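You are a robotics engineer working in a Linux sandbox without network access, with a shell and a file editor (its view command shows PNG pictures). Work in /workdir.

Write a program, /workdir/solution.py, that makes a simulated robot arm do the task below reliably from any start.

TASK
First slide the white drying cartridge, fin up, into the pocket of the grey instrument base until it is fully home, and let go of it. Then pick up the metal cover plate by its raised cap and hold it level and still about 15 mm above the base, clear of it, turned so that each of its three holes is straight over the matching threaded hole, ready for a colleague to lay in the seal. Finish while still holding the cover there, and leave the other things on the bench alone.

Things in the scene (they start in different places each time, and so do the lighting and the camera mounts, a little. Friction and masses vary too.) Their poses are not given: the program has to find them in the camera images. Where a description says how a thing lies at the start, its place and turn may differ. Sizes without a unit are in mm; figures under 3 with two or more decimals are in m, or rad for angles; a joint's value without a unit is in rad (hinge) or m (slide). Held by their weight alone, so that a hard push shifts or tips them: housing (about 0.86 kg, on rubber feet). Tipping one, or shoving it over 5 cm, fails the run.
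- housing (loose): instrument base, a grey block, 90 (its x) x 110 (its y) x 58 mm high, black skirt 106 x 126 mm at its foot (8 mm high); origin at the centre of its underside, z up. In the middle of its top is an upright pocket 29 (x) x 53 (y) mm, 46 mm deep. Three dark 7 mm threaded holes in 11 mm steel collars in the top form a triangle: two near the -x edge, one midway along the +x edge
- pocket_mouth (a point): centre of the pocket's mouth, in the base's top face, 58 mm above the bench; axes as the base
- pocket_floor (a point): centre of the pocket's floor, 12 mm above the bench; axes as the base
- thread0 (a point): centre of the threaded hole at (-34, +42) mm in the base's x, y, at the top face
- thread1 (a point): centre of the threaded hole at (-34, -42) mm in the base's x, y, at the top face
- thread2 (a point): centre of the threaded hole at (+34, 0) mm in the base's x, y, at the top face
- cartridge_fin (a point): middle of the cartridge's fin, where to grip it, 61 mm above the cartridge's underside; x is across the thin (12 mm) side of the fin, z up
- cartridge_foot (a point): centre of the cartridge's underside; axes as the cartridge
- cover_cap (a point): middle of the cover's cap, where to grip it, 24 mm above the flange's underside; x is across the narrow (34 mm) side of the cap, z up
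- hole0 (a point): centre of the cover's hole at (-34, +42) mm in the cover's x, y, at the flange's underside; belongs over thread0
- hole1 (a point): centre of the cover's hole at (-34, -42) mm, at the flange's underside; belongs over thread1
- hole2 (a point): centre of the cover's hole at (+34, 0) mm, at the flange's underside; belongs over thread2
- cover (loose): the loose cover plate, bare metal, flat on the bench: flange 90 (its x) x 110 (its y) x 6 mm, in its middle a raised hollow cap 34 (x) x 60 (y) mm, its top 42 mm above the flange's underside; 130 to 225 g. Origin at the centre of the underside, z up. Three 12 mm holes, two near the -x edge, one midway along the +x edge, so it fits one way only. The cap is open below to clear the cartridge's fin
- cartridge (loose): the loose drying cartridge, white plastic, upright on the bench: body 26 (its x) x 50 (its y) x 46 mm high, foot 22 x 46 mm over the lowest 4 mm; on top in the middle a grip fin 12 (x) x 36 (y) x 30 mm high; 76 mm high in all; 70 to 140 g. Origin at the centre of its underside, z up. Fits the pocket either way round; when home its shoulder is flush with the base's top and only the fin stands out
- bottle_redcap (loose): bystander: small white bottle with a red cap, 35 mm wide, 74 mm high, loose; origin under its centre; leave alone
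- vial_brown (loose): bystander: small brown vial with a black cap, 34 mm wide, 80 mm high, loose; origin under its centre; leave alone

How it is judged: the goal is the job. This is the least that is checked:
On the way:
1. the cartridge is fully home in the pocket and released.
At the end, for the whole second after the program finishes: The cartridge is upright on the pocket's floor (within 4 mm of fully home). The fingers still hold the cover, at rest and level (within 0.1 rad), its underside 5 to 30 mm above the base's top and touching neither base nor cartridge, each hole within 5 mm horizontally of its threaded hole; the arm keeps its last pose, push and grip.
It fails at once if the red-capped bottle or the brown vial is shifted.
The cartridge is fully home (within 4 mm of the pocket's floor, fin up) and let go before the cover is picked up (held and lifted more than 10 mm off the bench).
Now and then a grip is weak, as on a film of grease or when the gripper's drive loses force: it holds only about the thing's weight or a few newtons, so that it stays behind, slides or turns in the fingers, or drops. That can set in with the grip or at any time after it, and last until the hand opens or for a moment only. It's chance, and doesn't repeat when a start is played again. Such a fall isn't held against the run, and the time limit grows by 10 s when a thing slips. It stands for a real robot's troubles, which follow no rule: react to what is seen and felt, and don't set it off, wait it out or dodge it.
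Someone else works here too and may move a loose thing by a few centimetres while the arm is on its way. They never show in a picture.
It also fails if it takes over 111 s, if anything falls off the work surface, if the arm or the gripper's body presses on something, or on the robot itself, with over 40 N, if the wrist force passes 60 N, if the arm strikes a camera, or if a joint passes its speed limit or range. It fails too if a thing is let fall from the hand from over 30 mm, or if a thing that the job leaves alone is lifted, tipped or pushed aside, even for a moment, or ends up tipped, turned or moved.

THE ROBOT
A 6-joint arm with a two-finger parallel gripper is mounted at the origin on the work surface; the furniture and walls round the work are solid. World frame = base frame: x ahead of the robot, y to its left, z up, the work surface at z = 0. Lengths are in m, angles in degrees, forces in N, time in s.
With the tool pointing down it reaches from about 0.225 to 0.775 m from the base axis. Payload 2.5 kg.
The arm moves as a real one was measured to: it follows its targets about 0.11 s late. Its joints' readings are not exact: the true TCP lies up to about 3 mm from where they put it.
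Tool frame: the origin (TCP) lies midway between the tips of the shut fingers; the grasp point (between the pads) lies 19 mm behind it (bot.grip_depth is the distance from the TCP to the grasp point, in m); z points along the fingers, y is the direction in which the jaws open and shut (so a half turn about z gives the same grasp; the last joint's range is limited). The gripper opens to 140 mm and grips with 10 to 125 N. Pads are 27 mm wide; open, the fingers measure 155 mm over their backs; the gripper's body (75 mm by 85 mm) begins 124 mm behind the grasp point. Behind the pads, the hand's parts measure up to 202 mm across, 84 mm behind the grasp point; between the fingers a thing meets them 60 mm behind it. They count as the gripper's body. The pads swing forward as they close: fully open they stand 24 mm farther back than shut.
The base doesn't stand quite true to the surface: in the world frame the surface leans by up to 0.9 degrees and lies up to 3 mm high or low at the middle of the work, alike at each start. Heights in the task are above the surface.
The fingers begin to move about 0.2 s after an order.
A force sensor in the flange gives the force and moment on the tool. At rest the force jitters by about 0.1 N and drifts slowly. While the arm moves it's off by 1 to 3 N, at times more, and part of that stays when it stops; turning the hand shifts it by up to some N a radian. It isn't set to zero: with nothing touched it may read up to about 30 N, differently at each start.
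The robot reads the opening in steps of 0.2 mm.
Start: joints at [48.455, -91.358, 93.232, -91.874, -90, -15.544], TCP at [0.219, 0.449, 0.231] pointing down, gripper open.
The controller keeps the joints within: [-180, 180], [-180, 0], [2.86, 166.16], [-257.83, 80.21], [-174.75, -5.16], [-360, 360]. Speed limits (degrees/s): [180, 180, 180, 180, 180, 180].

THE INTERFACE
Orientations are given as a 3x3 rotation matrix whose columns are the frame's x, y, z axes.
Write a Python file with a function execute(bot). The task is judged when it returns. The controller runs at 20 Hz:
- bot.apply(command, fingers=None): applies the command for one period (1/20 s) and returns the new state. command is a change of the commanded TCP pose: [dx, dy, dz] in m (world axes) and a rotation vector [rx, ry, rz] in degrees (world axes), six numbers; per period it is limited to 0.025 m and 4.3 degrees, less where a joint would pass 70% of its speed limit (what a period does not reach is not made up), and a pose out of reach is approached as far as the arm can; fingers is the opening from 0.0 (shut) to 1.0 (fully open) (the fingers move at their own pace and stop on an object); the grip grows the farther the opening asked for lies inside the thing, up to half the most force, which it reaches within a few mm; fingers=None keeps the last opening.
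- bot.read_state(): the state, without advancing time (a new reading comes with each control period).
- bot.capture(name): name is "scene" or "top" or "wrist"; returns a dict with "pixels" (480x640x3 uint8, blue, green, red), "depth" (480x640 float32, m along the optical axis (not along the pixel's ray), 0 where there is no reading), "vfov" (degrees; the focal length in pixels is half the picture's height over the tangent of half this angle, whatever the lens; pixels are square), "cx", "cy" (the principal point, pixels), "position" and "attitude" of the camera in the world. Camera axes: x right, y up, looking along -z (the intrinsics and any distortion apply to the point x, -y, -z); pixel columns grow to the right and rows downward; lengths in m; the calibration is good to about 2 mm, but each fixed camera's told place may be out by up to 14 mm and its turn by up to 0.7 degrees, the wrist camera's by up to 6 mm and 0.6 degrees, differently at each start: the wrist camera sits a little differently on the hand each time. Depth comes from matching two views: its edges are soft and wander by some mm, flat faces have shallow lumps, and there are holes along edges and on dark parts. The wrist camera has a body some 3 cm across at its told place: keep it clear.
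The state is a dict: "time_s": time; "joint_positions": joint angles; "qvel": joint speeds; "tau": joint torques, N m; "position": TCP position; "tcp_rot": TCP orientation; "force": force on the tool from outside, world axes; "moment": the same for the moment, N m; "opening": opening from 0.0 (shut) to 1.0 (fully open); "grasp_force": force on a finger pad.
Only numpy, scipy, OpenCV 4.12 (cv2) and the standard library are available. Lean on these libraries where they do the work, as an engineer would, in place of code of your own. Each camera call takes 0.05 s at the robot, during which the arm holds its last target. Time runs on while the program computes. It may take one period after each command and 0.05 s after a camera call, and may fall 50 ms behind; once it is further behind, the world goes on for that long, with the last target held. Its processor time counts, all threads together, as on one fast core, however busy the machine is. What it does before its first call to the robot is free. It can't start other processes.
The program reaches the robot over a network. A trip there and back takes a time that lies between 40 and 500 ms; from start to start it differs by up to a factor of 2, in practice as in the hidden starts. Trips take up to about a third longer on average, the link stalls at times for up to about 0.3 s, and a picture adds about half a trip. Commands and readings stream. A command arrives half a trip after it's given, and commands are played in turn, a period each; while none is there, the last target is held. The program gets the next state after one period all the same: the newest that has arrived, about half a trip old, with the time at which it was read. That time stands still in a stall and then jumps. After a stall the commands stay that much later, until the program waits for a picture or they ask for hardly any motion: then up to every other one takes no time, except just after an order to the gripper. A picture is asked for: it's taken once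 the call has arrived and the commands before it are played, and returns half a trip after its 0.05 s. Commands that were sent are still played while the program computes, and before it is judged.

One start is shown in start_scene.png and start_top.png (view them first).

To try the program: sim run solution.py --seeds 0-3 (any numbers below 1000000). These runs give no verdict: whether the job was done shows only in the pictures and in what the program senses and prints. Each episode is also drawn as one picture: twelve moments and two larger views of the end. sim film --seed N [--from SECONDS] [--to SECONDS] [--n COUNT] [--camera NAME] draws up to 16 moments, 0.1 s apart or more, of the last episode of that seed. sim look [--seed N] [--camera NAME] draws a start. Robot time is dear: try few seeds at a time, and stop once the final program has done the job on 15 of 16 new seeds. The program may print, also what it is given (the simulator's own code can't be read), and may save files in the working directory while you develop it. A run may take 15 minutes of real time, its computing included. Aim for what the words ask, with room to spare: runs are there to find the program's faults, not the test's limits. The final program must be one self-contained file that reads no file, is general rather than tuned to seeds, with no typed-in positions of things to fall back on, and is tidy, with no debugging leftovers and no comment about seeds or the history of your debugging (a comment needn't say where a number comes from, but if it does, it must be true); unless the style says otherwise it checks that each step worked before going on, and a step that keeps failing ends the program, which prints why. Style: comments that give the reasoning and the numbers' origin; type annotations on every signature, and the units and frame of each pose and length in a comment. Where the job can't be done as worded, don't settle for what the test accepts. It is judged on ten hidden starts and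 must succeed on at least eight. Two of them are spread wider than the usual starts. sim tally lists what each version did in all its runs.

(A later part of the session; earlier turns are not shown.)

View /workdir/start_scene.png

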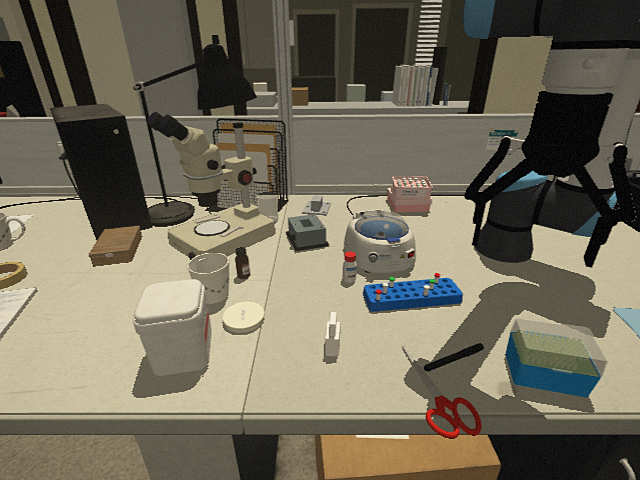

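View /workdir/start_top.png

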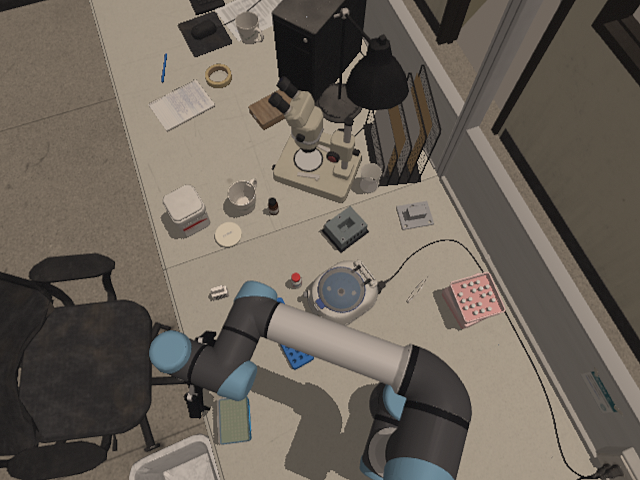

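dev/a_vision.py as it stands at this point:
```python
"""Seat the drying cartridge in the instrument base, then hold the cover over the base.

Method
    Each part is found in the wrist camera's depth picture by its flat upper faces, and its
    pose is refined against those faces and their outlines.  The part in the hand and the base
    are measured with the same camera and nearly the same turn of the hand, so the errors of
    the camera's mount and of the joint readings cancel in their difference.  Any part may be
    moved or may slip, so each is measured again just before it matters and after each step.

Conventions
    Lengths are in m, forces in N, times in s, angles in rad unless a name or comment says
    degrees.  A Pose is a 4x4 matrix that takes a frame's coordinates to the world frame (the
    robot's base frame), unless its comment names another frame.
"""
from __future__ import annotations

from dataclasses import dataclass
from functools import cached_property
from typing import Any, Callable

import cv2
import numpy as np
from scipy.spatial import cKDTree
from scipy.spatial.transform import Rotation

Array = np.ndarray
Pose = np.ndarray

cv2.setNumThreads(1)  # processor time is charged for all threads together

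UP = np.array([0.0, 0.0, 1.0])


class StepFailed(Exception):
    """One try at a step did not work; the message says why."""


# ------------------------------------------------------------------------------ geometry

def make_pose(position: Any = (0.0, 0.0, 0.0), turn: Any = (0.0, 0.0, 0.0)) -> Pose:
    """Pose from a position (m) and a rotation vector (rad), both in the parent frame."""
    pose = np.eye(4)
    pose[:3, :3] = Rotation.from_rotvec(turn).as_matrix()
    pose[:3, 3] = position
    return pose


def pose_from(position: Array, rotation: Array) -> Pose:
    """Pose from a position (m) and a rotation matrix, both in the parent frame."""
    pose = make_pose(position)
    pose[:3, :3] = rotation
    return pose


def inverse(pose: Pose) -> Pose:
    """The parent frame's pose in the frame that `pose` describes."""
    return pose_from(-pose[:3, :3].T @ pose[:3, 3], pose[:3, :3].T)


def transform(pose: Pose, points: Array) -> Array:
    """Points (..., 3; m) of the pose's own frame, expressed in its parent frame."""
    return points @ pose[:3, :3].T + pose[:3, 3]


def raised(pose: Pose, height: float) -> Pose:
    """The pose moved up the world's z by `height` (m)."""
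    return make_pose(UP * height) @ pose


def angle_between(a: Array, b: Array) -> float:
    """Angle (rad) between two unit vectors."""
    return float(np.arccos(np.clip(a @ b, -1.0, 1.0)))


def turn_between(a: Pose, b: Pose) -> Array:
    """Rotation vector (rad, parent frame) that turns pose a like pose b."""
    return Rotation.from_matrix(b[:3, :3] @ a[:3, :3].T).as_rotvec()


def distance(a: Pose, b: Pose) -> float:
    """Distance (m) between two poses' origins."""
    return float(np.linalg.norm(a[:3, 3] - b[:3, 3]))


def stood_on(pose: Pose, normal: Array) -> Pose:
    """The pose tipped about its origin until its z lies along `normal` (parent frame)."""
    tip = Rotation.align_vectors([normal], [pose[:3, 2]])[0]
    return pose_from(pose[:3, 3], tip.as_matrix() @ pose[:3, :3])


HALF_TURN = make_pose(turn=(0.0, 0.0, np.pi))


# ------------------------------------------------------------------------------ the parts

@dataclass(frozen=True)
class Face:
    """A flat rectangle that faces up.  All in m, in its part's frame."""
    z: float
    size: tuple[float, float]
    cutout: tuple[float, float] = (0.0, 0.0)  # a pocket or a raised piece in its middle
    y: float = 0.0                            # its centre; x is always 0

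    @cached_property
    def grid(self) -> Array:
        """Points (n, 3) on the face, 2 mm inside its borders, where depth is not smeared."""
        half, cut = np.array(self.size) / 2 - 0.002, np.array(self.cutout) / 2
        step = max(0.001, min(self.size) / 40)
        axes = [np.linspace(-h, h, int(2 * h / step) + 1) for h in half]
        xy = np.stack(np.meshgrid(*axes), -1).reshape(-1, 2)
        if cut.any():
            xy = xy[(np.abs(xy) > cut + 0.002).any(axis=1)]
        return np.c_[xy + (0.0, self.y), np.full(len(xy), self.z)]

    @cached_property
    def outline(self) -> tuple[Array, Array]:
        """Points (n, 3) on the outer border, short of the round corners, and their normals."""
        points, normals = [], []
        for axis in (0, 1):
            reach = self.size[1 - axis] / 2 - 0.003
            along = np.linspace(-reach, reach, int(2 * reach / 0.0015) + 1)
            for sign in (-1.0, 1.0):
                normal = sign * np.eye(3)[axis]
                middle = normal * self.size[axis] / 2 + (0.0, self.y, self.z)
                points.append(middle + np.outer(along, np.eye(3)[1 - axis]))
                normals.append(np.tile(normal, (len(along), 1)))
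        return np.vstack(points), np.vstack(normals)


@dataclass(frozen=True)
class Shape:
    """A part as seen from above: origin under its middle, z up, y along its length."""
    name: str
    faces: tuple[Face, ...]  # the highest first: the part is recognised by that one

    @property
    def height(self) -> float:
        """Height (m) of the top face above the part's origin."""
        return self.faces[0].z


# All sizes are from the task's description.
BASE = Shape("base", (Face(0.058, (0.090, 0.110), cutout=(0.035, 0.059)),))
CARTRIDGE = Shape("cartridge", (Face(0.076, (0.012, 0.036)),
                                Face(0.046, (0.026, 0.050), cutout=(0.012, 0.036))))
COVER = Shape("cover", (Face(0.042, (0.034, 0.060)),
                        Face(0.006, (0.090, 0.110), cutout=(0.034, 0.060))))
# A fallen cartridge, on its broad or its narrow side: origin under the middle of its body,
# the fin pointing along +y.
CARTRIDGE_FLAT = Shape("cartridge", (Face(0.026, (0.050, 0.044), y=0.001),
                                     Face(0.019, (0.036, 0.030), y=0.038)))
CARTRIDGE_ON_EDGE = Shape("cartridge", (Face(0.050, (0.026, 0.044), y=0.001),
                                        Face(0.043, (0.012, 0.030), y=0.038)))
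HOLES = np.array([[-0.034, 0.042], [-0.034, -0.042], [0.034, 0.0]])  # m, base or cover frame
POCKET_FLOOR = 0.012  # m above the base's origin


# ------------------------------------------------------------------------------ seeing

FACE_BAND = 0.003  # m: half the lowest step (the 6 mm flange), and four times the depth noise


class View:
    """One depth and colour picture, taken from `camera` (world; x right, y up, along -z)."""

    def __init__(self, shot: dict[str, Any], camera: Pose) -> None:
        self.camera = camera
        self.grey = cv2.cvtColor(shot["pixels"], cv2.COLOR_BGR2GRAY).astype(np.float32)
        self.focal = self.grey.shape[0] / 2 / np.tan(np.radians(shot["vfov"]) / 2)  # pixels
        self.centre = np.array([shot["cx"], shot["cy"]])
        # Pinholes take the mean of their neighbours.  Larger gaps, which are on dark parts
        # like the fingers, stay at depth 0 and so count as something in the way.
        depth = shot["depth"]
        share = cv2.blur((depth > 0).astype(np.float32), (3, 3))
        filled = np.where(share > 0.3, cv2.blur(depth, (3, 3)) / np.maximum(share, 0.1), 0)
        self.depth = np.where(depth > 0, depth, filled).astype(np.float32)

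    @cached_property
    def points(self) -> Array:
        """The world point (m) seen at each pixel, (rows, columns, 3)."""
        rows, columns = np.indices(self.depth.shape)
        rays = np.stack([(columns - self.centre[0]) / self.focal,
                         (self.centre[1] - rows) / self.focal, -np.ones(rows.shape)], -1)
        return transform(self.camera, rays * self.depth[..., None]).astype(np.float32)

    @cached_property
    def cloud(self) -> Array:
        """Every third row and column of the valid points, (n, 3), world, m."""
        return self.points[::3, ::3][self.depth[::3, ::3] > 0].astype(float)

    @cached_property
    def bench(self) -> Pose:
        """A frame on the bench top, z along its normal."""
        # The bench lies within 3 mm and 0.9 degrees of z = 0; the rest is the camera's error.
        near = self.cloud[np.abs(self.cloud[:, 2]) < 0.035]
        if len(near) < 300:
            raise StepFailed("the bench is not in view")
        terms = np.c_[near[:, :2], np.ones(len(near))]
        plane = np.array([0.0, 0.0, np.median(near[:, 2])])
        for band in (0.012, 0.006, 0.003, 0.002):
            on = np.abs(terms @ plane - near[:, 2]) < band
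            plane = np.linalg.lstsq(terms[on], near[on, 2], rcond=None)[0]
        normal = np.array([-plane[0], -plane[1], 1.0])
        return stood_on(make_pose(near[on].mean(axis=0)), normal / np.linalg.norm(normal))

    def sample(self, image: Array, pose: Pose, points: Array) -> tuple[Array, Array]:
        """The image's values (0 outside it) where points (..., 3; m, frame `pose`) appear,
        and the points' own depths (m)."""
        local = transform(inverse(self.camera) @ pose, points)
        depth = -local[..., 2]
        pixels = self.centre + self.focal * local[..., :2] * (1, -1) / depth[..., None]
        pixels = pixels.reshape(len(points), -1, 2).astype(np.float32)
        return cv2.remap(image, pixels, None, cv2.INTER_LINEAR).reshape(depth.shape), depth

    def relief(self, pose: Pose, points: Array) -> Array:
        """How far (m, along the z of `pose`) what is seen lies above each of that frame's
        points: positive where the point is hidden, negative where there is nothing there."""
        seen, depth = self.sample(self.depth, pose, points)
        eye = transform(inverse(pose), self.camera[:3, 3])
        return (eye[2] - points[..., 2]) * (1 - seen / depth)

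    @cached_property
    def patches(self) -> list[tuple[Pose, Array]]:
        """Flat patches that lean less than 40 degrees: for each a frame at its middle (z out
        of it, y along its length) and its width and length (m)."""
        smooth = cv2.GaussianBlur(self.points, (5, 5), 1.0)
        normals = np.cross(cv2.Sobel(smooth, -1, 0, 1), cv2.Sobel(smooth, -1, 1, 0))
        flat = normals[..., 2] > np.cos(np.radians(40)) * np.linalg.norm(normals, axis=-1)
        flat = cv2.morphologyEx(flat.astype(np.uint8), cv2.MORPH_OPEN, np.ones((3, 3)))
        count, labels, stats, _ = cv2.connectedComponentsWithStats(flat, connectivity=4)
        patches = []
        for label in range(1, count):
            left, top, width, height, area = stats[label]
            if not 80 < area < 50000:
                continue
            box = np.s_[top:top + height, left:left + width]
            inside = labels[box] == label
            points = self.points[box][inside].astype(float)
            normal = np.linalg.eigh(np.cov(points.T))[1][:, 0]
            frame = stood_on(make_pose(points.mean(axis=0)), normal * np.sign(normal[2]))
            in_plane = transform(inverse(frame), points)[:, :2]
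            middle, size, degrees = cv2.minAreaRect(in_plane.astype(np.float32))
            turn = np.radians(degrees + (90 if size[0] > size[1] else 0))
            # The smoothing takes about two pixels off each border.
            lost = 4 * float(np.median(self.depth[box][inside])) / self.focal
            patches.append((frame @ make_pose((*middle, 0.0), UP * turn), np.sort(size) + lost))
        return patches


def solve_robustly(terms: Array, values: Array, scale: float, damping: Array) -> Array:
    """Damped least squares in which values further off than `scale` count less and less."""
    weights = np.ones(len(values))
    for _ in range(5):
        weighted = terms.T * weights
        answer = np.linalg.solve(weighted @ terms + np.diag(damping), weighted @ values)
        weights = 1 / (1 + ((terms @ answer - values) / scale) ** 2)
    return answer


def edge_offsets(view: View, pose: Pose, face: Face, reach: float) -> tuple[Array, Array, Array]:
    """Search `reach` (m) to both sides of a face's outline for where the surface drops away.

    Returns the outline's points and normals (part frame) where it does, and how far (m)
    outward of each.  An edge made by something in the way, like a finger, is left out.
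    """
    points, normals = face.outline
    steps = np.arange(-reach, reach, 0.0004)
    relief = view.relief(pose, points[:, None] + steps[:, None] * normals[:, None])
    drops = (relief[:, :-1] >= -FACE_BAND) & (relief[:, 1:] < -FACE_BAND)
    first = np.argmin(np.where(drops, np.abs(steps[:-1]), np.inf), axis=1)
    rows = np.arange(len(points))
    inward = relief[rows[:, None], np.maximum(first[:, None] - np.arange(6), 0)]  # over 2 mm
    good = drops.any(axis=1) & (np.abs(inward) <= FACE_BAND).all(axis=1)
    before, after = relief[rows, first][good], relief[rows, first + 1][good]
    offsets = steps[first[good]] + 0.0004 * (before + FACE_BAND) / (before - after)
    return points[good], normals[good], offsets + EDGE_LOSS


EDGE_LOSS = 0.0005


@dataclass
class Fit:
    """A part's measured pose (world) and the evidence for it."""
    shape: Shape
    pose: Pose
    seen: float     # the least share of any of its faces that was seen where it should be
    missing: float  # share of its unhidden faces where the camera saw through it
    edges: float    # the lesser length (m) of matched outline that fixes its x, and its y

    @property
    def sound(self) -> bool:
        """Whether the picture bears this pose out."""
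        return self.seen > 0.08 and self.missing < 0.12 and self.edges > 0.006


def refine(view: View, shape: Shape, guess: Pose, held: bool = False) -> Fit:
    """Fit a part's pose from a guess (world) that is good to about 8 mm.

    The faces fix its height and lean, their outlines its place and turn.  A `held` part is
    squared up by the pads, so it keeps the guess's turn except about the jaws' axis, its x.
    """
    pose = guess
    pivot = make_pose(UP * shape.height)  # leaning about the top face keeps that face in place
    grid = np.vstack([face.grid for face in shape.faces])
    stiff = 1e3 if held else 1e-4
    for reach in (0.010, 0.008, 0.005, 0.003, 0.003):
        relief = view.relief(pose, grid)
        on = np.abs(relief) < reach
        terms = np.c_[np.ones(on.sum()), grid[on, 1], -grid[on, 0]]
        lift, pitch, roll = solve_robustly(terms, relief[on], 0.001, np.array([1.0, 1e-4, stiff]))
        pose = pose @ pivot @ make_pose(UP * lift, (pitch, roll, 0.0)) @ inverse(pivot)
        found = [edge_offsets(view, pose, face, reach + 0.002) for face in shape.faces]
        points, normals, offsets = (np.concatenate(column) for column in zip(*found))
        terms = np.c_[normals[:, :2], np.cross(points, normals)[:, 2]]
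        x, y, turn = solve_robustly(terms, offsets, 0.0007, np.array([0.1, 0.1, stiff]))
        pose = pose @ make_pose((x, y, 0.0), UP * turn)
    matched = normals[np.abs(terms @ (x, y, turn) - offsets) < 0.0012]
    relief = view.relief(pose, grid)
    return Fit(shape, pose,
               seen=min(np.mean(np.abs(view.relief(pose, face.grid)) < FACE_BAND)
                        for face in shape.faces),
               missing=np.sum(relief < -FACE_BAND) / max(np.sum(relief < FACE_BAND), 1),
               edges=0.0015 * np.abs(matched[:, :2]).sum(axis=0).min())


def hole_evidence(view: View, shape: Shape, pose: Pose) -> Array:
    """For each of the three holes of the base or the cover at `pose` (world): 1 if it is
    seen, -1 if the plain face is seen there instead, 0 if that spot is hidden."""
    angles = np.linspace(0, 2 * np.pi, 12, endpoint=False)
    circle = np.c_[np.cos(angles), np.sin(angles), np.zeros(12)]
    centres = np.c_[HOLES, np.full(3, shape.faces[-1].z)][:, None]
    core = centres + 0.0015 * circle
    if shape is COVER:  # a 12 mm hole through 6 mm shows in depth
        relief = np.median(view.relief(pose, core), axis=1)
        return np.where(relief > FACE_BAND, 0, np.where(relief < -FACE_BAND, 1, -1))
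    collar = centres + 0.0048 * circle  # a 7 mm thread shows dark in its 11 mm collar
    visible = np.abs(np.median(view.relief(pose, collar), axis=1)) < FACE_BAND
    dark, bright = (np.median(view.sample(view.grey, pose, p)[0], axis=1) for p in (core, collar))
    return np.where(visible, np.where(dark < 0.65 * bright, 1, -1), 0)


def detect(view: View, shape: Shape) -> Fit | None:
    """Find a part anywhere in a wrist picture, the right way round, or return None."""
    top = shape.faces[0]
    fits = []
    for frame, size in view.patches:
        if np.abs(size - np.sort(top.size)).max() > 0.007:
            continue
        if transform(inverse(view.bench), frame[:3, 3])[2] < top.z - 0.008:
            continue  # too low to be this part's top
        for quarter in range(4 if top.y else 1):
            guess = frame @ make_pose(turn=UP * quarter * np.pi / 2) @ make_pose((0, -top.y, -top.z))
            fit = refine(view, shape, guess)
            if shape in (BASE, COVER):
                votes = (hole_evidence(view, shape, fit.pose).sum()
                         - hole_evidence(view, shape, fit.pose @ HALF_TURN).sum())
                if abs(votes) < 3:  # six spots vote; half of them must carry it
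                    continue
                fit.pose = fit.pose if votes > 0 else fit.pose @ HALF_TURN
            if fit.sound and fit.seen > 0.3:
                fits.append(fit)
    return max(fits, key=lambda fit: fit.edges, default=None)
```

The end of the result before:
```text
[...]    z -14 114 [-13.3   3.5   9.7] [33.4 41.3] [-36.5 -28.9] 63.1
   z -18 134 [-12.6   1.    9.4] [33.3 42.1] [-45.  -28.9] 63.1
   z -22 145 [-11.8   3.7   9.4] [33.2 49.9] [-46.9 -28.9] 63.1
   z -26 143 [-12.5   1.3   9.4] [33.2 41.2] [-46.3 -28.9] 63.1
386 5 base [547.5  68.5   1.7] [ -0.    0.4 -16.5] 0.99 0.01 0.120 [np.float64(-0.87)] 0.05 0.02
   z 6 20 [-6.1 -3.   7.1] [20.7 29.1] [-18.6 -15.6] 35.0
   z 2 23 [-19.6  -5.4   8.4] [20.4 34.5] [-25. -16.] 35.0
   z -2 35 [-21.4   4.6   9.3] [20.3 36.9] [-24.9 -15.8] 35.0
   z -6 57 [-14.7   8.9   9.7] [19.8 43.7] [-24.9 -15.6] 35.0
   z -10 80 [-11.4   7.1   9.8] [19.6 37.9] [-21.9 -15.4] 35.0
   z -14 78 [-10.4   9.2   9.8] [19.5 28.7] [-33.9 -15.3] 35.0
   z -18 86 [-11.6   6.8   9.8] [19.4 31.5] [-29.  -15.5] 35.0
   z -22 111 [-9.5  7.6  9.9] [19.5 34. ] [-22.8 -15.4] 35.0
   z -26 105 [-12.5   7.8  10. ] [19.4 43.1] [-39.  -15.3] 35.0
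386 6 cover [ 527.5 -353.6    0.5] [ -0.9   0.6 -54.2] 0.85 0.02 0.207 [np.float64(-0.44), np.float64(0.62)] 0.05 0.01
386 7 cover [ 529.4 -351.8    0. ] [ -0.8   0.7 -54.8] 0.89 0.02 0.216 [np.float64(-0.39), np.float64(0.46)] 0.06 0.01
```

```bash
cd /workdir; python3 - <<'E'
s=open('dev/a_vision.py').read()
s=s.replace('''    return points[good], normals[good], offsets + EDGE_LOSS


EDGE_LOSS = 0.0005
''','''    return points[good], normals[good], offsets
''')
s+='''

def track(view: View, shape: Shape, last: Pose) -> Fit:
    """Find a part within 60 mm and 30 degrees of its last pose (world), even if partly hidden."""
    top, cell = shape.faces[0], 0.002

    def square(half: float) -> Array:
        axis = np.arange(-round(half / cell), round(half / cell) + 1) * cell
        return np.stack(np.broadcast_arrays(axis[None], axis[:, None], 0.0), -1)

    radius = np.hypot(*top.size) / 2 + 0.010
    relief = view.relief(last, square(radius + 0.060) + (0.0, top.y, top.z))
    # +1 at the top face's height (give or take 5 mm), -1 below it, 0 where hidden.
    evidence = np.select([relief < -0.005, relief < 0.005], [-1, 1], 0).astype(np.float32)
    best = (-np.inf, last)
    for turn in np.radians(np.arange(-30, 31, 5)):
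        beyond = np.abs(transform(make_pose(turn=-UP * turn), square(radius))[..., :2])
        beyond = (beyond - np.array(top.size) / 2).max(axis=-1)
        template = np.select([beyond < 0, beyond < 0.008], [1, -1], 0).astype(np.float32)
        scores = cv2.matchTemplate(evidence, template, cv2.TM_CCORR)
        _, score, _, corner = cv2.minMaxLoc(scores)
        shift = (np.array(corner) - len(scores) // 2) * cell
        if score > best[0]:
            best = (score, last @ make_pose((*shift, 0.0), UP * turn))
    return refine(view, shape, best[1])
'''
open('dev/a_vision.py','w').write(s)
E
cat > dev/b_job.py <<'E'


# ------------------------------------------------------------------------------ the arm

PERIOD = 0.05        # s, the controller's
FULL_OPENING = 0.140  # m
TURN_SPEED = np.radians(75)  # rad/s at the peak; the controller clips at 86 degrees/s
FAST, CARRY, NEAR, CREEP = 0.30, 0.20, 0.04, 0.008  # m/s at the peak
# Force changes (N) that count as a contact.  Moving alone shifts the reading by 1 to 3 N, and
# turning the hand by some more.
TOUCH, BUMP = 6.0, 20.0


class Arm:
    """Smooth, force-watched moves.  `target` is the commanded TCP pose (world)."""

    def __init__(self, bot: Any) -> None:
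        self.bot = bot
        self.state = bot.read_state()
        self.target = self.pose
        self.holding = False  # while set, fingers that close up mean the part was dropped

    @property
    def pose(self) -> Pose:
        """The TCP's pose (world) as last read."""
        return pose_from(self.state["position"], self.state["tcp_rot"])

    @property
    def opening(self) -> float:
        """The gap (m) between the pads as last read."""
        return self.state["opening"] * FULL_OPENING

    @property
    def force(self) -> Array:
        """The wrist force (N) in the tool frame, where the sensor's offset is constant."""
        return self.state["tcp_rot"].T @ self.state["force"]

    def step(self, pose: Pose, opening: float | None = None) -> None:
        """Command a TCP pose (world), and an opening (m) if given, for one period."""
        command = np.r_[pose[:3, 3] - self.target[:3, 3],
                        np.degrees(turn_between(self.target, pose))]
        self.state = self.bot.apply(command, None if opening is None else opening / FULL_OPENING)
        self.target = pose
        if self.holding and self.opening < 0.005:  # the thinnest thing held is 12 mm
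            self.holding = False
            raise StepFailed("the part fell from the fingers")

    def wait(self, seconds: float) -> None:
        """Hold the target."""
        for _ in range(round(seconds / PERIOD)):
            self.step(self.target)

    def path(self, goal: Pose, speed: float) -> list[Pose]:
        """One pose (world) per period on a straight line to `goal`, easing in and out."""
        start, turn = self.target, turn_between(self.target, goal)
        # With the tool down, turning it left winds the last joint down; its range is +-360.
        if abs(self.state["joint_positions"][5] - np.degrees(turn[2])) > 290 and abs(turn[2]) > 1:
            turn = turn * (1 - 2 * np.pi / np.linalg.norm(turn))
        cruise = max(distance(start, goal) / speed, np.linalg.norm(turn) / TURN_SPEED, 0.1)
        ramp = np.hanning(2 + round(min(cruise, 0.15 + speed) / PERIOD))
        shares = np.cumsum(np.convolve(np.ones(int(np.ceil(cruise / PERIOD))), ramp[1:-1]))
        return [pose_from(start[:3, 3] + share * (goal[:3, 3] - start[:3, 3]),
                          Rotation.from_rotvec(share * turn).as_matrix() @ start[:3, :3])
                for share in shares / shares[-1]]

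    def feel(self, goals: list[Pose], speed: float, limit: float) -> bool:
        """Move through TCP poses (world) at up to `speed` (m/s) and wait for the arm to arrive.

        Returns True if the force changed by `limit` (N) on the way.  The commands run ahead of
        the readings by the link's delay, so the target is then taken back to where it was felt.
        """
        start_force = self.force

        def touched() -> bool:
            if np.linalg.norm(self.force - start_force) < limit:
                return False
            for pose in self.path(self.pose, FAST):
                self.step(pose)
            self.wait(0.6)
            return True

        for goal in goals:
            for pose in self.path(goal, speed):
                self.step(pose)
                if touched():
                    return True
        for _ in range(round(2.0 / PERIOD)):  # well over the longest delay with a stall
            if (distance(self.pose, self.target) < 0.0003
                    and np.linalg.norm(turn_between(self.pose, self.target)) < 0.002):
                return False
            self.step(self.target)
            if touched():
                return True
        shortfall = distance(self.pose, self.target)
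        self.target = self.pose
        if shortfall > 0.003:
            raise StepFailed(f"the arm stopped {shortfall * 1000:.0f} mm short of its goal")
        return False

    def move(self, goals: list[Pose], speed: float, limit: float = BUMP) -> None:
        """Like `feel`, for a move on which nothing should be touched."""
        if self.feel(goals, speed, limit):
            raise StepFailed("the hand ran into something")

    def open(self, opening: float) -> None:
        """Order an opening (m) without waiting for it."""
        self.holding = False
        self.step(self.target, opening)

    def wait_for_fingers(self, done: Callable[[], bool]) -> None:
        """Hold still until the fingers are `done`."""
        for _ in range(round(3.0 / PERIOD)):
            if done():
                return
            self.step(self.target)
        raise StepFailed("the fingers did not move as told")

    def release(self, opening: float) -> None:
        """Set an opening (m) and wait for it."""
        self.open(opening)
        self.wait_for_fingers(lambda: abs(self.opening - opening) < 0.003)

    def grip(self, width: float) -> None:
        """Close on something `width` (m) wide, and check that it is that."""
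        self.step(self.target, 0.0)
        self.wait_for_fingers(lambda: self.opening < width + 0.002
                              or self.state["grasp_force"] > 20)
        self.wait(0.3)  # the force builds up
        if abs(self.opening - width) > 0.004:
            raise StepFailed(f"the fingers closed to {self.opening * 1000:.0f} mm, "
                             f"not {width * 1000:.0f} mm")
        self.holding = True


# ------------------------------------------------------------------------------ the job

# Tool pointing down, its x along a part's y, so that the jaws close across the part's x.
ACROSS = pose_from(np.zeros(3), np.array([[0.0, 1.0, 0.0], [1.0, 0.0, 0.0], [0.0, 0.0, -1.0]]))
TIP_GAP = 0.008     # m from the fingertips to the face below; the camera may be 6 mm out
JAW_MARGIN = 0.030  # m by which the jaws open wider than what they are to grip
PAD_HALF_WIDTH = 0.0135  # m
HOVER = 0.015       # m from the base's top to the cover's underside, as the task asks
# Whatever travels passes over this height (m).  It clears every loose thing wherever that may
# have been moved to; the tallest is the seated cartridge, at 88 mm.
LOOSE_CEILING = 0.090
PASSING_GAP = 0.018  # m
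# The hand as balls (x, y, z, radius; m, tool frame): linkages, body, camera, wrist.
HAND_BALLS = np.array([[0.0, -0.040, -0.060, 0.025], [0.0, 0.040, -0.060, 0.025],
                       [0.0, -0.050, -0.105, 0.030], [0.0, 0.050, -0.105, 0.030],
                       [0.0, 0.0, -0.180, 0.050], [0.066, 0.0, -0.225, 0.025],
                       [0.0, 0.0, -0.260, 0.050], [0.0, 0.0, -0.345, 0.065]])
SURVEY_HEIGHT = 0.25  # m, TCP: the camera takes in about 0.3 by 0.7 m of bench ahead of it
# Where to search from (m from the robot's axis, degrees left of ahead): an arc at mid reach,
# then a nearer and a farther one.
SURVEY_ARCS = [[(0.49, 30), (0.49, 3), (0.49, -24)],
               [(0.38, 40), (0.38, 10), (0.38, -20)],
               [(0.58, 40), (0.58, 17), (0.58, -6), (0.58, -29)]]
TRIES = 4


def grip_pose(shape: Shape, pose: Pose) -> Pose:
    """The TCP pose (world) that grips the fin or the cap of a part at `pose` (world)."""
    return pose @ make_pose(UP * (shape.faces[1].z + TIP_GAP)) @ ACROSS


def survey_pose(radius: float, degrees: float) -> Pose:
    """TCP pose (world) at `radius` (m) on a bearing, the camera on the outer side."""
    return (make_pose(turn=UP * np.radians(degrees)) @ make_pose((radius, 0.0, SURVEY_HEIGHT))
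            @ make_pose(turn=-UP * np.pi / 2) @ ACROSS)


def nearer_way_round(pose: Pose, like: Pose) -> Pose:
    """`pose` or its half turn about its own z, whichever is turned more like `like`."""
    return pose if pose[:3, 0] @ like[:3, 0] >= 0 else pose @ HALF_TURN


class Job:
    """The task's steps, and what is known about the bench."""

    def __init__(self, bot: Any) -> None:
        self.bot = bot
        self.arm = Arm(bot)
        self.parts: dict[str, Fit] = {}  # by name, where each part was last seen lying
        self.clutter = np.empty((0, 3))  # m, world: what the surveys saw standing on the bench
        self.carried: Shape | None = None
        self.held = np.eye(4)            # the carried part's pose in the tool frame
        self.rest = np.eye(4)            # world: where to put it down if the grip gives way

        # The overhead picture is some cm out, but shows the tall things that the wrist camera
        # passes too close to see.  The arm itself, from its base to its hand, is cut out.
        shot = bot.capture("top")
        cloud = View(shot, pose_from(shot["position"], shot["attitude"])).cloud
        arm_line = np.linspace(0, 1, 20)[:, None] * self.arm.target[:2, 3]
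        off_arm = cKDTree(arm_line).query(cloud[:, :2])[0] > 0.22
        self.surroundings = cKDTree(cloud[off_arm & (cloud[:, 2] > LOOSE_CEILING)])

        # The wrist camera's pose in the tool frame, as told and as corrected.
        self.first_shot = bot.capture("wrist")
        self.told_mount = inverse(self.arm.target) @ pose_from(self.first_shot["position"],
                                                               self.first_shot["attitude"])
        self.mount = self.told_mount

    # -------------------------------------------------------------------------- looking

    def view_of(self, shot: dict[str, Any]) -> View:
        """A wrist picture, placed with the corrected camera mount."""
        told = pose_from(shot["position"], shot["attitude"])
        return View(shot, told @ inverse(self.told_mount) @ self.mount)

    def look(self) -> View:
        """Take a wrist picture."""
        return self.view_of(self.bot.capture("wrist"))

    def tool_in(self, view: View) -> Pose:
        """The TCP's pose (world) when a wrist picture was taken."""
        return view.camera @ inverse(self.mount)

    def calibrate(self) -> None:
        """Correct the wrist camera's lean by the bench, and its place by the finger pads."""
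        self.arm.open(0.060)
        self.travel(survey_pose(*SURVEY_ARCS[0][0]) @ make_pose(turn=UP * np.radians(30)))
        shot = self.bot.capture("wrist")
        # A leaning camera makes the bench seem to lean differently at two turns of the hand.
        views = [self.view_of(self.first_shot), self.view_of(shot)]
        slopes = [np.cross(self.tool_in(v)[:3, :2].T, v.bench[:3, 2]).T for v in views]
        lean = np.linalg.lstsq(slopes[0] - slopes[1],
                               views[1].bench[:3, 2] - views[0].bench[:3, 2], rcond=None)[0]
        if np.linalg.norm(lean) < np.radians(1.0):  # it is told to within 0.6 degrees
            self.mount = pose_from(self.mount[:3, 3],
                                   make_pose(turn=(*lean, 0.0))[:3, :3] @ self.mount[:3, :3])
        # The pads' inner faces lie evenly about y = 0, and their near sides at half their width.
        view = self.view_of(shot)
        points = transform(inverse(self.tool_in(view)), view.points[shot["depth"] > 0])
        pads = points[(np.abs(points - (0.0, 0.0, -0.022)) < (0.030, 0.050, 0.008)).all(axis=1)]
        left, right = pads[pads[:, 1] > 0, 1], pads[pads[:, 1] < 0, 1]
        if min(len(left), len(right)) < 30:
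            raise StepFailed("the wrist camera does not show both fingers")
        error = (np.percentile(pads[:, 0], 90) - PAD_HALF_WIDTH,
                 (np.percentile(left, 5) + np.percentile(right, 95)) / 2, 0.0)
        self.mount = make_pose(-np.array(error)) @ self.mount
        self.take_stock(self.view_of(shot))

    def take_stock(self, view: View) -> None:
        """Note the parts and the clutter in a picture taken from the survey height."""
        for shape in (CARTRIDGE_FLAT, CARTRIDGE_ON_EDGE, CARTRIDGE, BASE, COVER):
            if fit := detect(view, shape):
                self.parts[shape.name] = fit
        heights = view.cloud[:, 2]
        below_hand = heights < SURVEY_HEIGHT - 0.08
        self.clutter = np.vstack([self.clutter, view.cloud[below_hand & (heights > 0.015)]])

    def search(self, name: str, near: Pose | None = None) -> Fit:
        """Where a part was last seen; if that is not known, survey the bench for it, first
        round the pose `near` (world) if one is given."""
        stations = []
        if near is not None:
            radius, bearing = np.hypot(*near[:2, 3]), np.degrees(np.arctan2(*near[1::-1, 3]))
            stations += [survey_pose(radius - back, bearing) for back in (0.10, 0.19)]
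        for arc in SURVEY_ARCS:
            poses = [survey_pose(*station) for station in arc]
            stations += sorted(poses, key=lambda pose: distance(pose, self.arm.target))
        for station in stations:
            if name in self.parts:
                break
            if self.room(station) > 0.04:
                self.travel(station)
                self.take_stock(self.look())
        if name not in self.parts:
            raise StepFailed(f"the {name} is nowhere to be seen")
        return self.parts[name]

    def recheck(self, view: View, name: str) -> Pose:
        """A part's pose (world) in a new picture; if it is gone, it is forgotten."""
        last = self.parts[name]
        fit = refine(view, last.shape, last.pose)
        if not (fit.sound and distance(fit.pose, last.pose) < 0.005):
            fit = track(view, last.shape, last.pose)
        if not fit.sound:
            del self.parts[name]
            raise StepFailed(f"the {name} is no longer where it was")
        self.parts[name] = fit
        return fit.pose

    def measure_grip(self, view: View) -> float:
        """Update the carried part's pose in the hand.  Returns how far (m) it has slipped since
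        the last picture, counting a turn as the movement of a point 50 mm from its axis."""
        tool, before = self.tool_in(view), self.held
        pads = make_pose(-UP * self.bot.grip_depth)
        for slide in (0.0, 0.012):
            for degrees in (0, 12, -12, 25, -25):
                slip = pads @ make_pose(UP * slide, (0.0, np.radians(degrees), 0.0)) @ inverse(pads)
                fit = refine(view, self.carried, tool @ slip @ before, held=True)
                if fit.sound:
                    self.held = inverse(tool) @ fit.pose
                    top = make_pose(UP * self.carried.height)
                    return max(distance(self.held @ top, before @ top),
                               0.05 * float(np.linalg.norm(turn_between(self.held, before))))
        raise StepFailed(f"the {self.carried.name} is not in the fingers as it should be")

    # -------------------------------------------------------------------------- moving

    def room(self, tool: Pose) -> float:
        """The least gap (m) between the hand at `tool` (world) and the tall things round it."""
        gaps = self.surroundings.query(transform(tool, HAND_BALLS[:, :3]), k=3)[0][:, -1]
        return float((gaps - HAND_BALLS[:, 3]).min())  # the third nearest skips stray points

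    def travel(self, goal: Pose) -> None:
        """Take the TCP to `goal` (world): up, across above all that is in the way, and down."""
        start = self.arm.target
        radius, hang = 0.05, 0.0  # m: the footprint of the fingers, and the load's reach below
        if self.carried:
            radius = max(radius, np.hypot(*self.carried.faces[-1].size) / 2 + 0.012)
            hang = self.held[2, 3]
        line = cKDTree(np.linspace(start[:2, 3], goal[:2, 3], 40))
        under = line.query(self.clutter[:, :2], distance_upper_bound=radius)[0] < radius
        height = self.clutter[under, 2].max(initial=LOOSE_CEILING) + PASSING_GAP + hang
        corners = [raised(end, height - end[2, 3]) for end in (start, goal) if end[2, 3] < height]
        if np.linalg.norm(start[:2, 3] - goal[:2, 3]) < 0.004 and abs(turn_between(start, goal)[2]) < 0.1:
            corners = []
        self.arm.move([*corners, goal], CARRY if self.carried else FAST)

    def holding_at(self, pose: Pose) -> Pose:
        """The TCP pose (world) that puts the carried part at `pose` (world)."""
        return pose @ inverse(self.held)

    # -------------------------------------------------------------------------- handling

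    def pick(self, name: str) -> None:
        """Grip a part by its fin or cap, lift it a little and check that it came along."""
        fit = self.search(name)
        shape, width = fit.shape, fit.shape.faces[0].size[0]
        grasp = nearer_way_round(grip_pose(shape, fit.pose), self.arm.target)
        if self.room(grasp) < min(0.05, self.room(grasp @ HALF_TURN)):
            grasp = grasp @ HALF_TURN  # the camera is better off on the other side
        self.arm.open(width + JAW_MARGIN)
        # The last look is from fingertips 12 mm above the part, in case it has been moved.
        above = make_pose(-UP * (shape.height - shape.faces[1].z - TIP_GAP + 0.012))
        self.travel(grasp @ above)
        for _ in range(TRIES):
            view = self.look()
            pose = self.settled(view, shape, self.recheck(view, name))
            grasp = nearer_way_round(grip_pose(shape, pose), grasp)
            moved = distance(grasp @ above, self.arm.target)
            self.arm.move([grasp @ above], CARRY / 2)
            if moved < 0.005:
                break
        else:
            raise StepFailed(f"the {name} does not stay put")
        self.arm.move([grasp], NEAR, TOUCH)
        self.arm.grip(width)
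        self.carried, self.rest, self.held = shape, pose, inverse(grasp) @ pose
        self.measure_grip(self.look())
        self.arm.move([grasp @ make_pose(-UP * 0.015)], NEAR)
        if self.measure_grip(self.look()) > 0.002:
            raise StepFailed(f"the {name} slips in the fingers")

    @staticmethod
    def settled(view: View, shape: Shape, pose: Pose) -> Pose:
        """A measured pose (world), squared up with the bench unless it plainly leans."""
        if angle_between(pose[:3, 2], view.bench[:3, 2]) > np.radians(5):
            return pose
        top = make_pose(UP * shape.height)
        return stood_on(pose @ top, view.bench[:3, 2]) @ inverse(top)

    def let_go(self) -> None:
        """Open the hand, and draw it back along its fingers until they are off the part."""
        self.carried = None
        self.arm.release(min(self.arm.opening + JAW_MARGIN, FULL_OPENING))
        self.arm.move([self.arm.target @ make_pose(-UP * 0.045)], CARRY / 2)

    def recover(self) -> None:
        """After a failed try, end up with an empty hand that is clear of the parts."""
        if self.carried and not self.arm.holding:
            name, self.carried = self.carried.name, None
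            self.arm.wait(0.6)
            del self.parts[name]
            self.search(name, near=self.arm.pose)
        elif self.carried:
            self.travel(self.holding_at(raised(self.rest, 0.015)))
            self.arm.feel([self.holding_at(raised(self.rest, -0.002))], CREEP, TOUCH)
            self.let_go()
        else:
            self.let_go()

    # -------------------------------------------------------------------------- the steps

    def over_base(self, height: float, back: float = 0.0) -> Pose:
        """The TCP pose (world) that holds the carried part square with the base, its underside
        `height` (m) above the base's origin, drawn `back` (m) away from the camera's side."""
        pose = self.parts[BASE.name].pose @ make_pose(UP * height)
        if self.carried is CARTRIDGE:
            pose = nearer_way_round(pose, self.arm.target @ self.held)
        return self.holding_at(pose) @ make_pose((-back, 0.0, 0.0))

    def seat_cartridge(self) -> None:
        """Pick up the cartridge, slide it home, let go, and check that it is home."""
        self.search(BASE.name)
        self.search(CARTRIDGE.name)
        if not self.cartridge_is_home():
            self.pick(CARTRIDGE.name)
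            self.insert()
        view = self.look()
        self.recheck(view, BASE.name)
        self.recheck(view, CARTRIDGE.name)
        if not self.cartridge_is_home():
            raise StepFailed("the cartridge is not fully home")

    def cartridge_is_home(self) -> bool:
        """Whether the fin, as last seen, stands where it does when the cartridge is home."""
        cartridge = self.parts[CARTRIDGE.name]
        fin = transform(inverse(self.parts[BASE.name].pose) @ cartridge.pose, UP * CARTRIDGE.height)
        return bool(cartridge.shape is CARTRIDGE and np.hypot(*fin[:2]) < 0.008
                    and abs(fin[2] - POCKET_FLOOR - CARTRIDGE.height) < 0.002)

    def insert(self) -> None:
        """Carry the cartridge to the pocket, lower it to the floor and let go."""
        mouth = BASE.height
        self.travel(self.over_base(mouth + 0.020, back=0.030))
        view = self.look()
        self.recheck(view, BASE.name)
        self.measure_grip(view)
        for _ in range(TRIES):
            self.arm.move([self.over_base(mouth + 0.008)], NEAR * 2)
            view = self.look()
            self.recheck(view, BASE.name)
            self.measure_grip(view)
            if distance(self.over_base(mouth + 0.008), self.arm.target) < 0.002:
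                break
        else:
            raise StepFailed("the cartridge does not line up with the pocket")
        self.arm.move([self.over_base(mouth + 0.002)], NEAR, TOUCH)
        # Slowly until the full-width body is past the rim, where it could catch.
        if self.arm.feel([self.over_base(mouth - 0.008)], CREEP, TOUCH):
            raise StepFailed("the cartridge caught on the pocket's rim")
        if not self.arm.feel([self.over_base(POCKET_FLOOR + 0.003)], NEAR / 2, TOUCH * 1.5):
            self.arm.feel([self.over_base(POCKET_FLOOR - 0.001)], CREEP / 2, TOUCH / 2)
        self.parts[CARTRIDGE.name].pose = self.arm.pose @ self.held
        self.let_go()

    def present_cover(self) -> None:
        """Pick up the cover and hold it over the base, hole over thread."""
        self.search(BASE.name)
        self.pick(COVER.name)
        clear = LOOSE_CEILING + PASSING_GAP
        # Once the cover is over the base it hides it, so the base is measured from beside.
        self.travel(self.over_base(clear, back=0.075))
        view = self.look()
        self.recheck(view, BASE.name)
        self.measure_grip(view)
        self.travel(self.over_base(clear))
        self.look()
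        self.arm.move([self.over_base(BASE.height + HOVER)], NEAR, TOUCH)
        self.measure_grip(self.look())

    def persist(self, title: str, step: Callable[[], None]) -> None:
        """Do a step, recovering and trying again if it fails."""
        for attempt in range(TRIES):
            try:
                if attempt:
                    self.recover()
                step()
                print(f"{self.arm.state['time_s']:.1f} s: {title}: done")
                return
            except StepFailed as failure:
                print(f"{self.arm.state['time_s']:.1f} s: {title}: {failure}")
        raise StepFailed(f"{title} failed {TRIES} times")


def execute(bot: Any) -> None:
    """Do the task; if a step keeps failing, stop and say why."""
    job = Job(bot)
    try:
        job.persist("calibrating the wrist camera", job.calibrate)
        job.persist("seating the cartridge", job.seat_cartridge)
        job.persist("holding the cover over the base", job.present_cover)
    except StepFailed as failure:
        print(f"Stopped: {failure}.")
E
cat > dev/c_log.py <<'E'


# ---- development logging only
import pickle as _pk
_exec = execute
class _Spy:
    def __init__(s,b): s.b=b; s.grip_depth=b.grip_depth; s.log=[]; s.caps=[]
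    def read_state(s): return s.b.read_state()
    def apply(s,c,f=None):
        r=s.b.apply(c,f); s.log.append((np.array(c),f,r)); return r
    def capture(s,n):
        c=s.b.capture(n); s.caps.append((n,s.b.read_state()['time_s'],c)); return c
def _p(T): return "%s %s"%(np.round(T[:3,3]*1e3,1),np.round(np.degrees(Rotation.from_matrix(T[:3,:3]).as_euler('xyz')),1))
VERB=True
_mg=Job.measure_grip;_rc=Job.recheck;_fe=Arm.feel;_ca=Job.calibrate
_J=[]
def mg(s,v):
    r=_mg(s,v); g=inverse(ACROSS)@(s.held if s.held[0,1]>0 else HALF_TURN@s.held)
    if VERB: print("  %.1f #%d held %s slip %.1f  gf %.0f"%(s.arm.state['time_s'],len(s.bot.caps)-1,_p(ACROSS@s.held),r*1e3,s.arm.state['grasp_force']))
    return r
def rc(s,v,n):
    r=_rc(s,v,n); f=s.parts[n]
    if VERB: print("  %.1f #%d %s %s %.2f %.2f %.3f"%(s.arm.state['time_s'],len(s.bot.caps)-1,n,_p(r),f.seen,f.missing,f.edges))
    return r
def fe(s,g,sp,l):
    n=len(s.bot.log);f0=s.force; r=_fe(s,g,sp,l)
    m=max(np.linalg.norm(x[2]['tcp_rot'].T@x[2]['force']-f0) for x in s.bot.log[n:])
    if r or m>4: print("  %.1f feel v=%.3f peak %.1f touched=%s short %.1f"%(s.state['time_s'],sp,m,r,distance(s.pose,g[-1])*1e3))
    return r
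def ca(s):
    _J.append(s);_ca(s)
    if VERB: print("  mount corr",_p(s.mount@inverse(s.told_mount)))
Job.measure_grip=mg;Job.recheck=rc;Arm.feel=fe;Job.calibrate=ca
def execute(bot):
    s=_Spy(bot); tag=int(abs(bot.read_state()['force'][0])*1000); print('tag',tag)
    try: _exec(s)
    finally: _pk.dump((s.caps,s.log,_J[0].mount,_J[0].told_mount,{k:f.pose for k,f in _J[0].parts.items()},_J[0].held),open('data/run_%d.pkl'%tag,'wb'))
E
cat > build.sh <<'E'
cat dev/a_vision.py dev/b_job.py > solution.py; cat solution.py dev/c_log.py > dev/logged.py
E
sh build.sh; sim run dev/logged.py --seeds 0-1
```

```text
seed 0: ran (45.71 s, 0.52 s of it while the program computed)
  peaks (forces smoothed over 0.04 s; joint_speed as a share of its limit): {'wrist_N': 13.41, 'joint_speed': 0.44}
  printed:
    tag 5100
      mount corr [ 3.  -2.3  0.1] [-0.3  0.1 -0. ]
    2.7 s: calibrating the wrist camera: done
      9.5 feel v=0.300 peak 4.8 touched=False short 0.3
      9.5 #5 cartridge [514.3 220.4   4.1] [  0.4  -0.7 119.4] 0.84 0.00 0.035
      12.9 #6 held [ -0.3  -0.4 -54.1] [   0.7    0.  -180. ] slip 0.6  gf 63
      14.4 feel v=0.040 peak 4.3 touched=False short 0.2
      14.4 #7 held [ -0.5  -0.2 -54.1] [   0.7    0.  -180. ] slip 0.2  gf 63
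      18.5 #8 base [ 529.3 -113.9    2.8] [ -0.2   0.7 -18.5] 0.86 0.01 0.084
      18.5 #8 held [ -0.2  -0.1 -54.1] [   0.3    0.  -180. ] slip 0.4  gf 63
      19.9 #9 base [ 529.9 -113.8    2.9] [ -0.2   0.8 -18.9] 0.71 0.00 0.084
      19.9 #9 held [ -0.5  -0.1 -54.1] [   0.5    0.  -180. ] slip 0.3  gf 63
      26.9 feel v=0.004 peak 15.4 touched=True short 1.3
      29.0 #10 base [ 530.3 -113.4    2.9] [ -0.1   0.7 -18.6] 0.72 0.00 0.087
      29.0 #10 cartridge [ 530.3 -113.7   14.9] [  0.2  -0.7 161.5] 0.84 0.00 0.030
    29.0 s: seating the cartridge: done
      31.4 feel v=0.300 peak 5.3 touched=False short 0.1
      31.4 #11 cover [ 516.  -282.2    2.1] [ 0.2  0.7 14.4] 0.79 0.02 0.167
      34.9 #12 held [ -0.1   0.1 -14.4] [-0.  0.  0.] slip 0.4  gf 65
      36.3 feel v=0.040 peak 6.0 touched=False short 0.3
      36.3 #13 held [  0.1  -0.  -14.4] [-0.  0.  0.] slip 0.2  gf 65
      38.8 #14 base [ 529.  -113.9    2.7] [ -0.2   0.8 -18.9] 0.66 0.00 0.084
      38.8 #14 held [  0.3  -0.1 -14.4] [-0.  0.  0.] slip 0.2  gf 65
      43.7 #16 held [ -0.   -0.1 -14.4] [-0.1  0.   0. ] slip 0.3  gf 65
    43.7 s: holding the cover over the base: done
seed 1: ran (48.46 s, 0.67 s of it while the program computed)
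  peaks (forces smoothed over 0.04 s; joint_speed as a share of its limit): {'wrist_N': 11.16, 'joint_speed': 0.57}
  printed:
    tag 1236
      2.4 feel v=0.300 peak 5.7 touched=False short 0.2
      mount corr [2.3 2.8 0.2] [0.  0.2 0. ]
    2.4 s: calibrating the wrist camera: done
      8.8 feel v=0.300 peak 7.4 touched=False short 0.3
      8.8 #5 cartridge [593.5 347.7   3.6] [0.3 0.2 3.5] 0.85 0.01 0.030
      11.8 #6 held [ -0.3  -0.5 -54.2] [   0.4    0.  -180. ] slip 0.4  gf 64
      13.0 #7 held [ -0.1  -0.7 -54.2] [   0.3    0.  -180. ] slip 0.4  gf 63
      16.9 #8 base [555.8 -27.9   3. ] [ 0.4  0.5 18.6] 0.86 0.01 0.078
      16.9 #8 held [  0.3  -1.  -54.2] [   0.6   -0.  -180. ] slip 0.4  gf 63
      18.2 #9 base [555.9 -28.4   3. ] [ 0.4  0.5 19.1] 0.70 0.01 0.084
      18.2 #9 held [ -0.5  -0.8 -54.2] [  0.7  -0.  180. ] slip 0.8  gf 63
      24.8 feel v=0.004 peak 12.4 touched=True short 1.1
      26.4 #10 base [555.4 -28.9   3. ] [ 0.4  0.5 19.1] 0.71 0.00 0.069
      26.4 #10 cartridge [556.1 -28.8  14.8] [ 0.5  0.  19.1] 0.87 0.00 0.036
    26.4 s: seating the cartridge: done
      28.7 feel v=0.300 peak 6.1 touched=False short 0.1
      33.2 feel v=0.300 peak 5.2 touched=False short 0.1
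      33.2 #13 cover [ 577.6 -291.1    1.2] [ 0.3  0.6 12.7] 0.80 0.02 0.168
      36.4 #14 held [ -0.1   0.  -14.4] [   0.    0. -180.] slip 0.5  gf 65
      37.6 feel v=0.040 peak 6.3 touched=False short 0.3
      37.6 #15 held [ -0.3   0.1 -14.5] [   0.    0. -180.] slip 0.2  gf 65
      42.2 #16 base [556.3 -27.2   3.1] [ 0.4  0.5 18.5] 0.65 0.00 0.084
      42.2 #16 held [ -1.2  -0.2 -14.4] [  -0.    0. -180.] slip 0.9  gf 65
      46.7 #18 held [ -0.7   0.  -14.5] [  -0.    0. -180.] slip 0.6  gf 65
    46.7 s: holding the cover over the base: done
seed 0 drawn, picture: /workdir/pics/film_11_0.png
seed 1 drawn, picture: /workdir/pics/film_11_1.png
2 run
```

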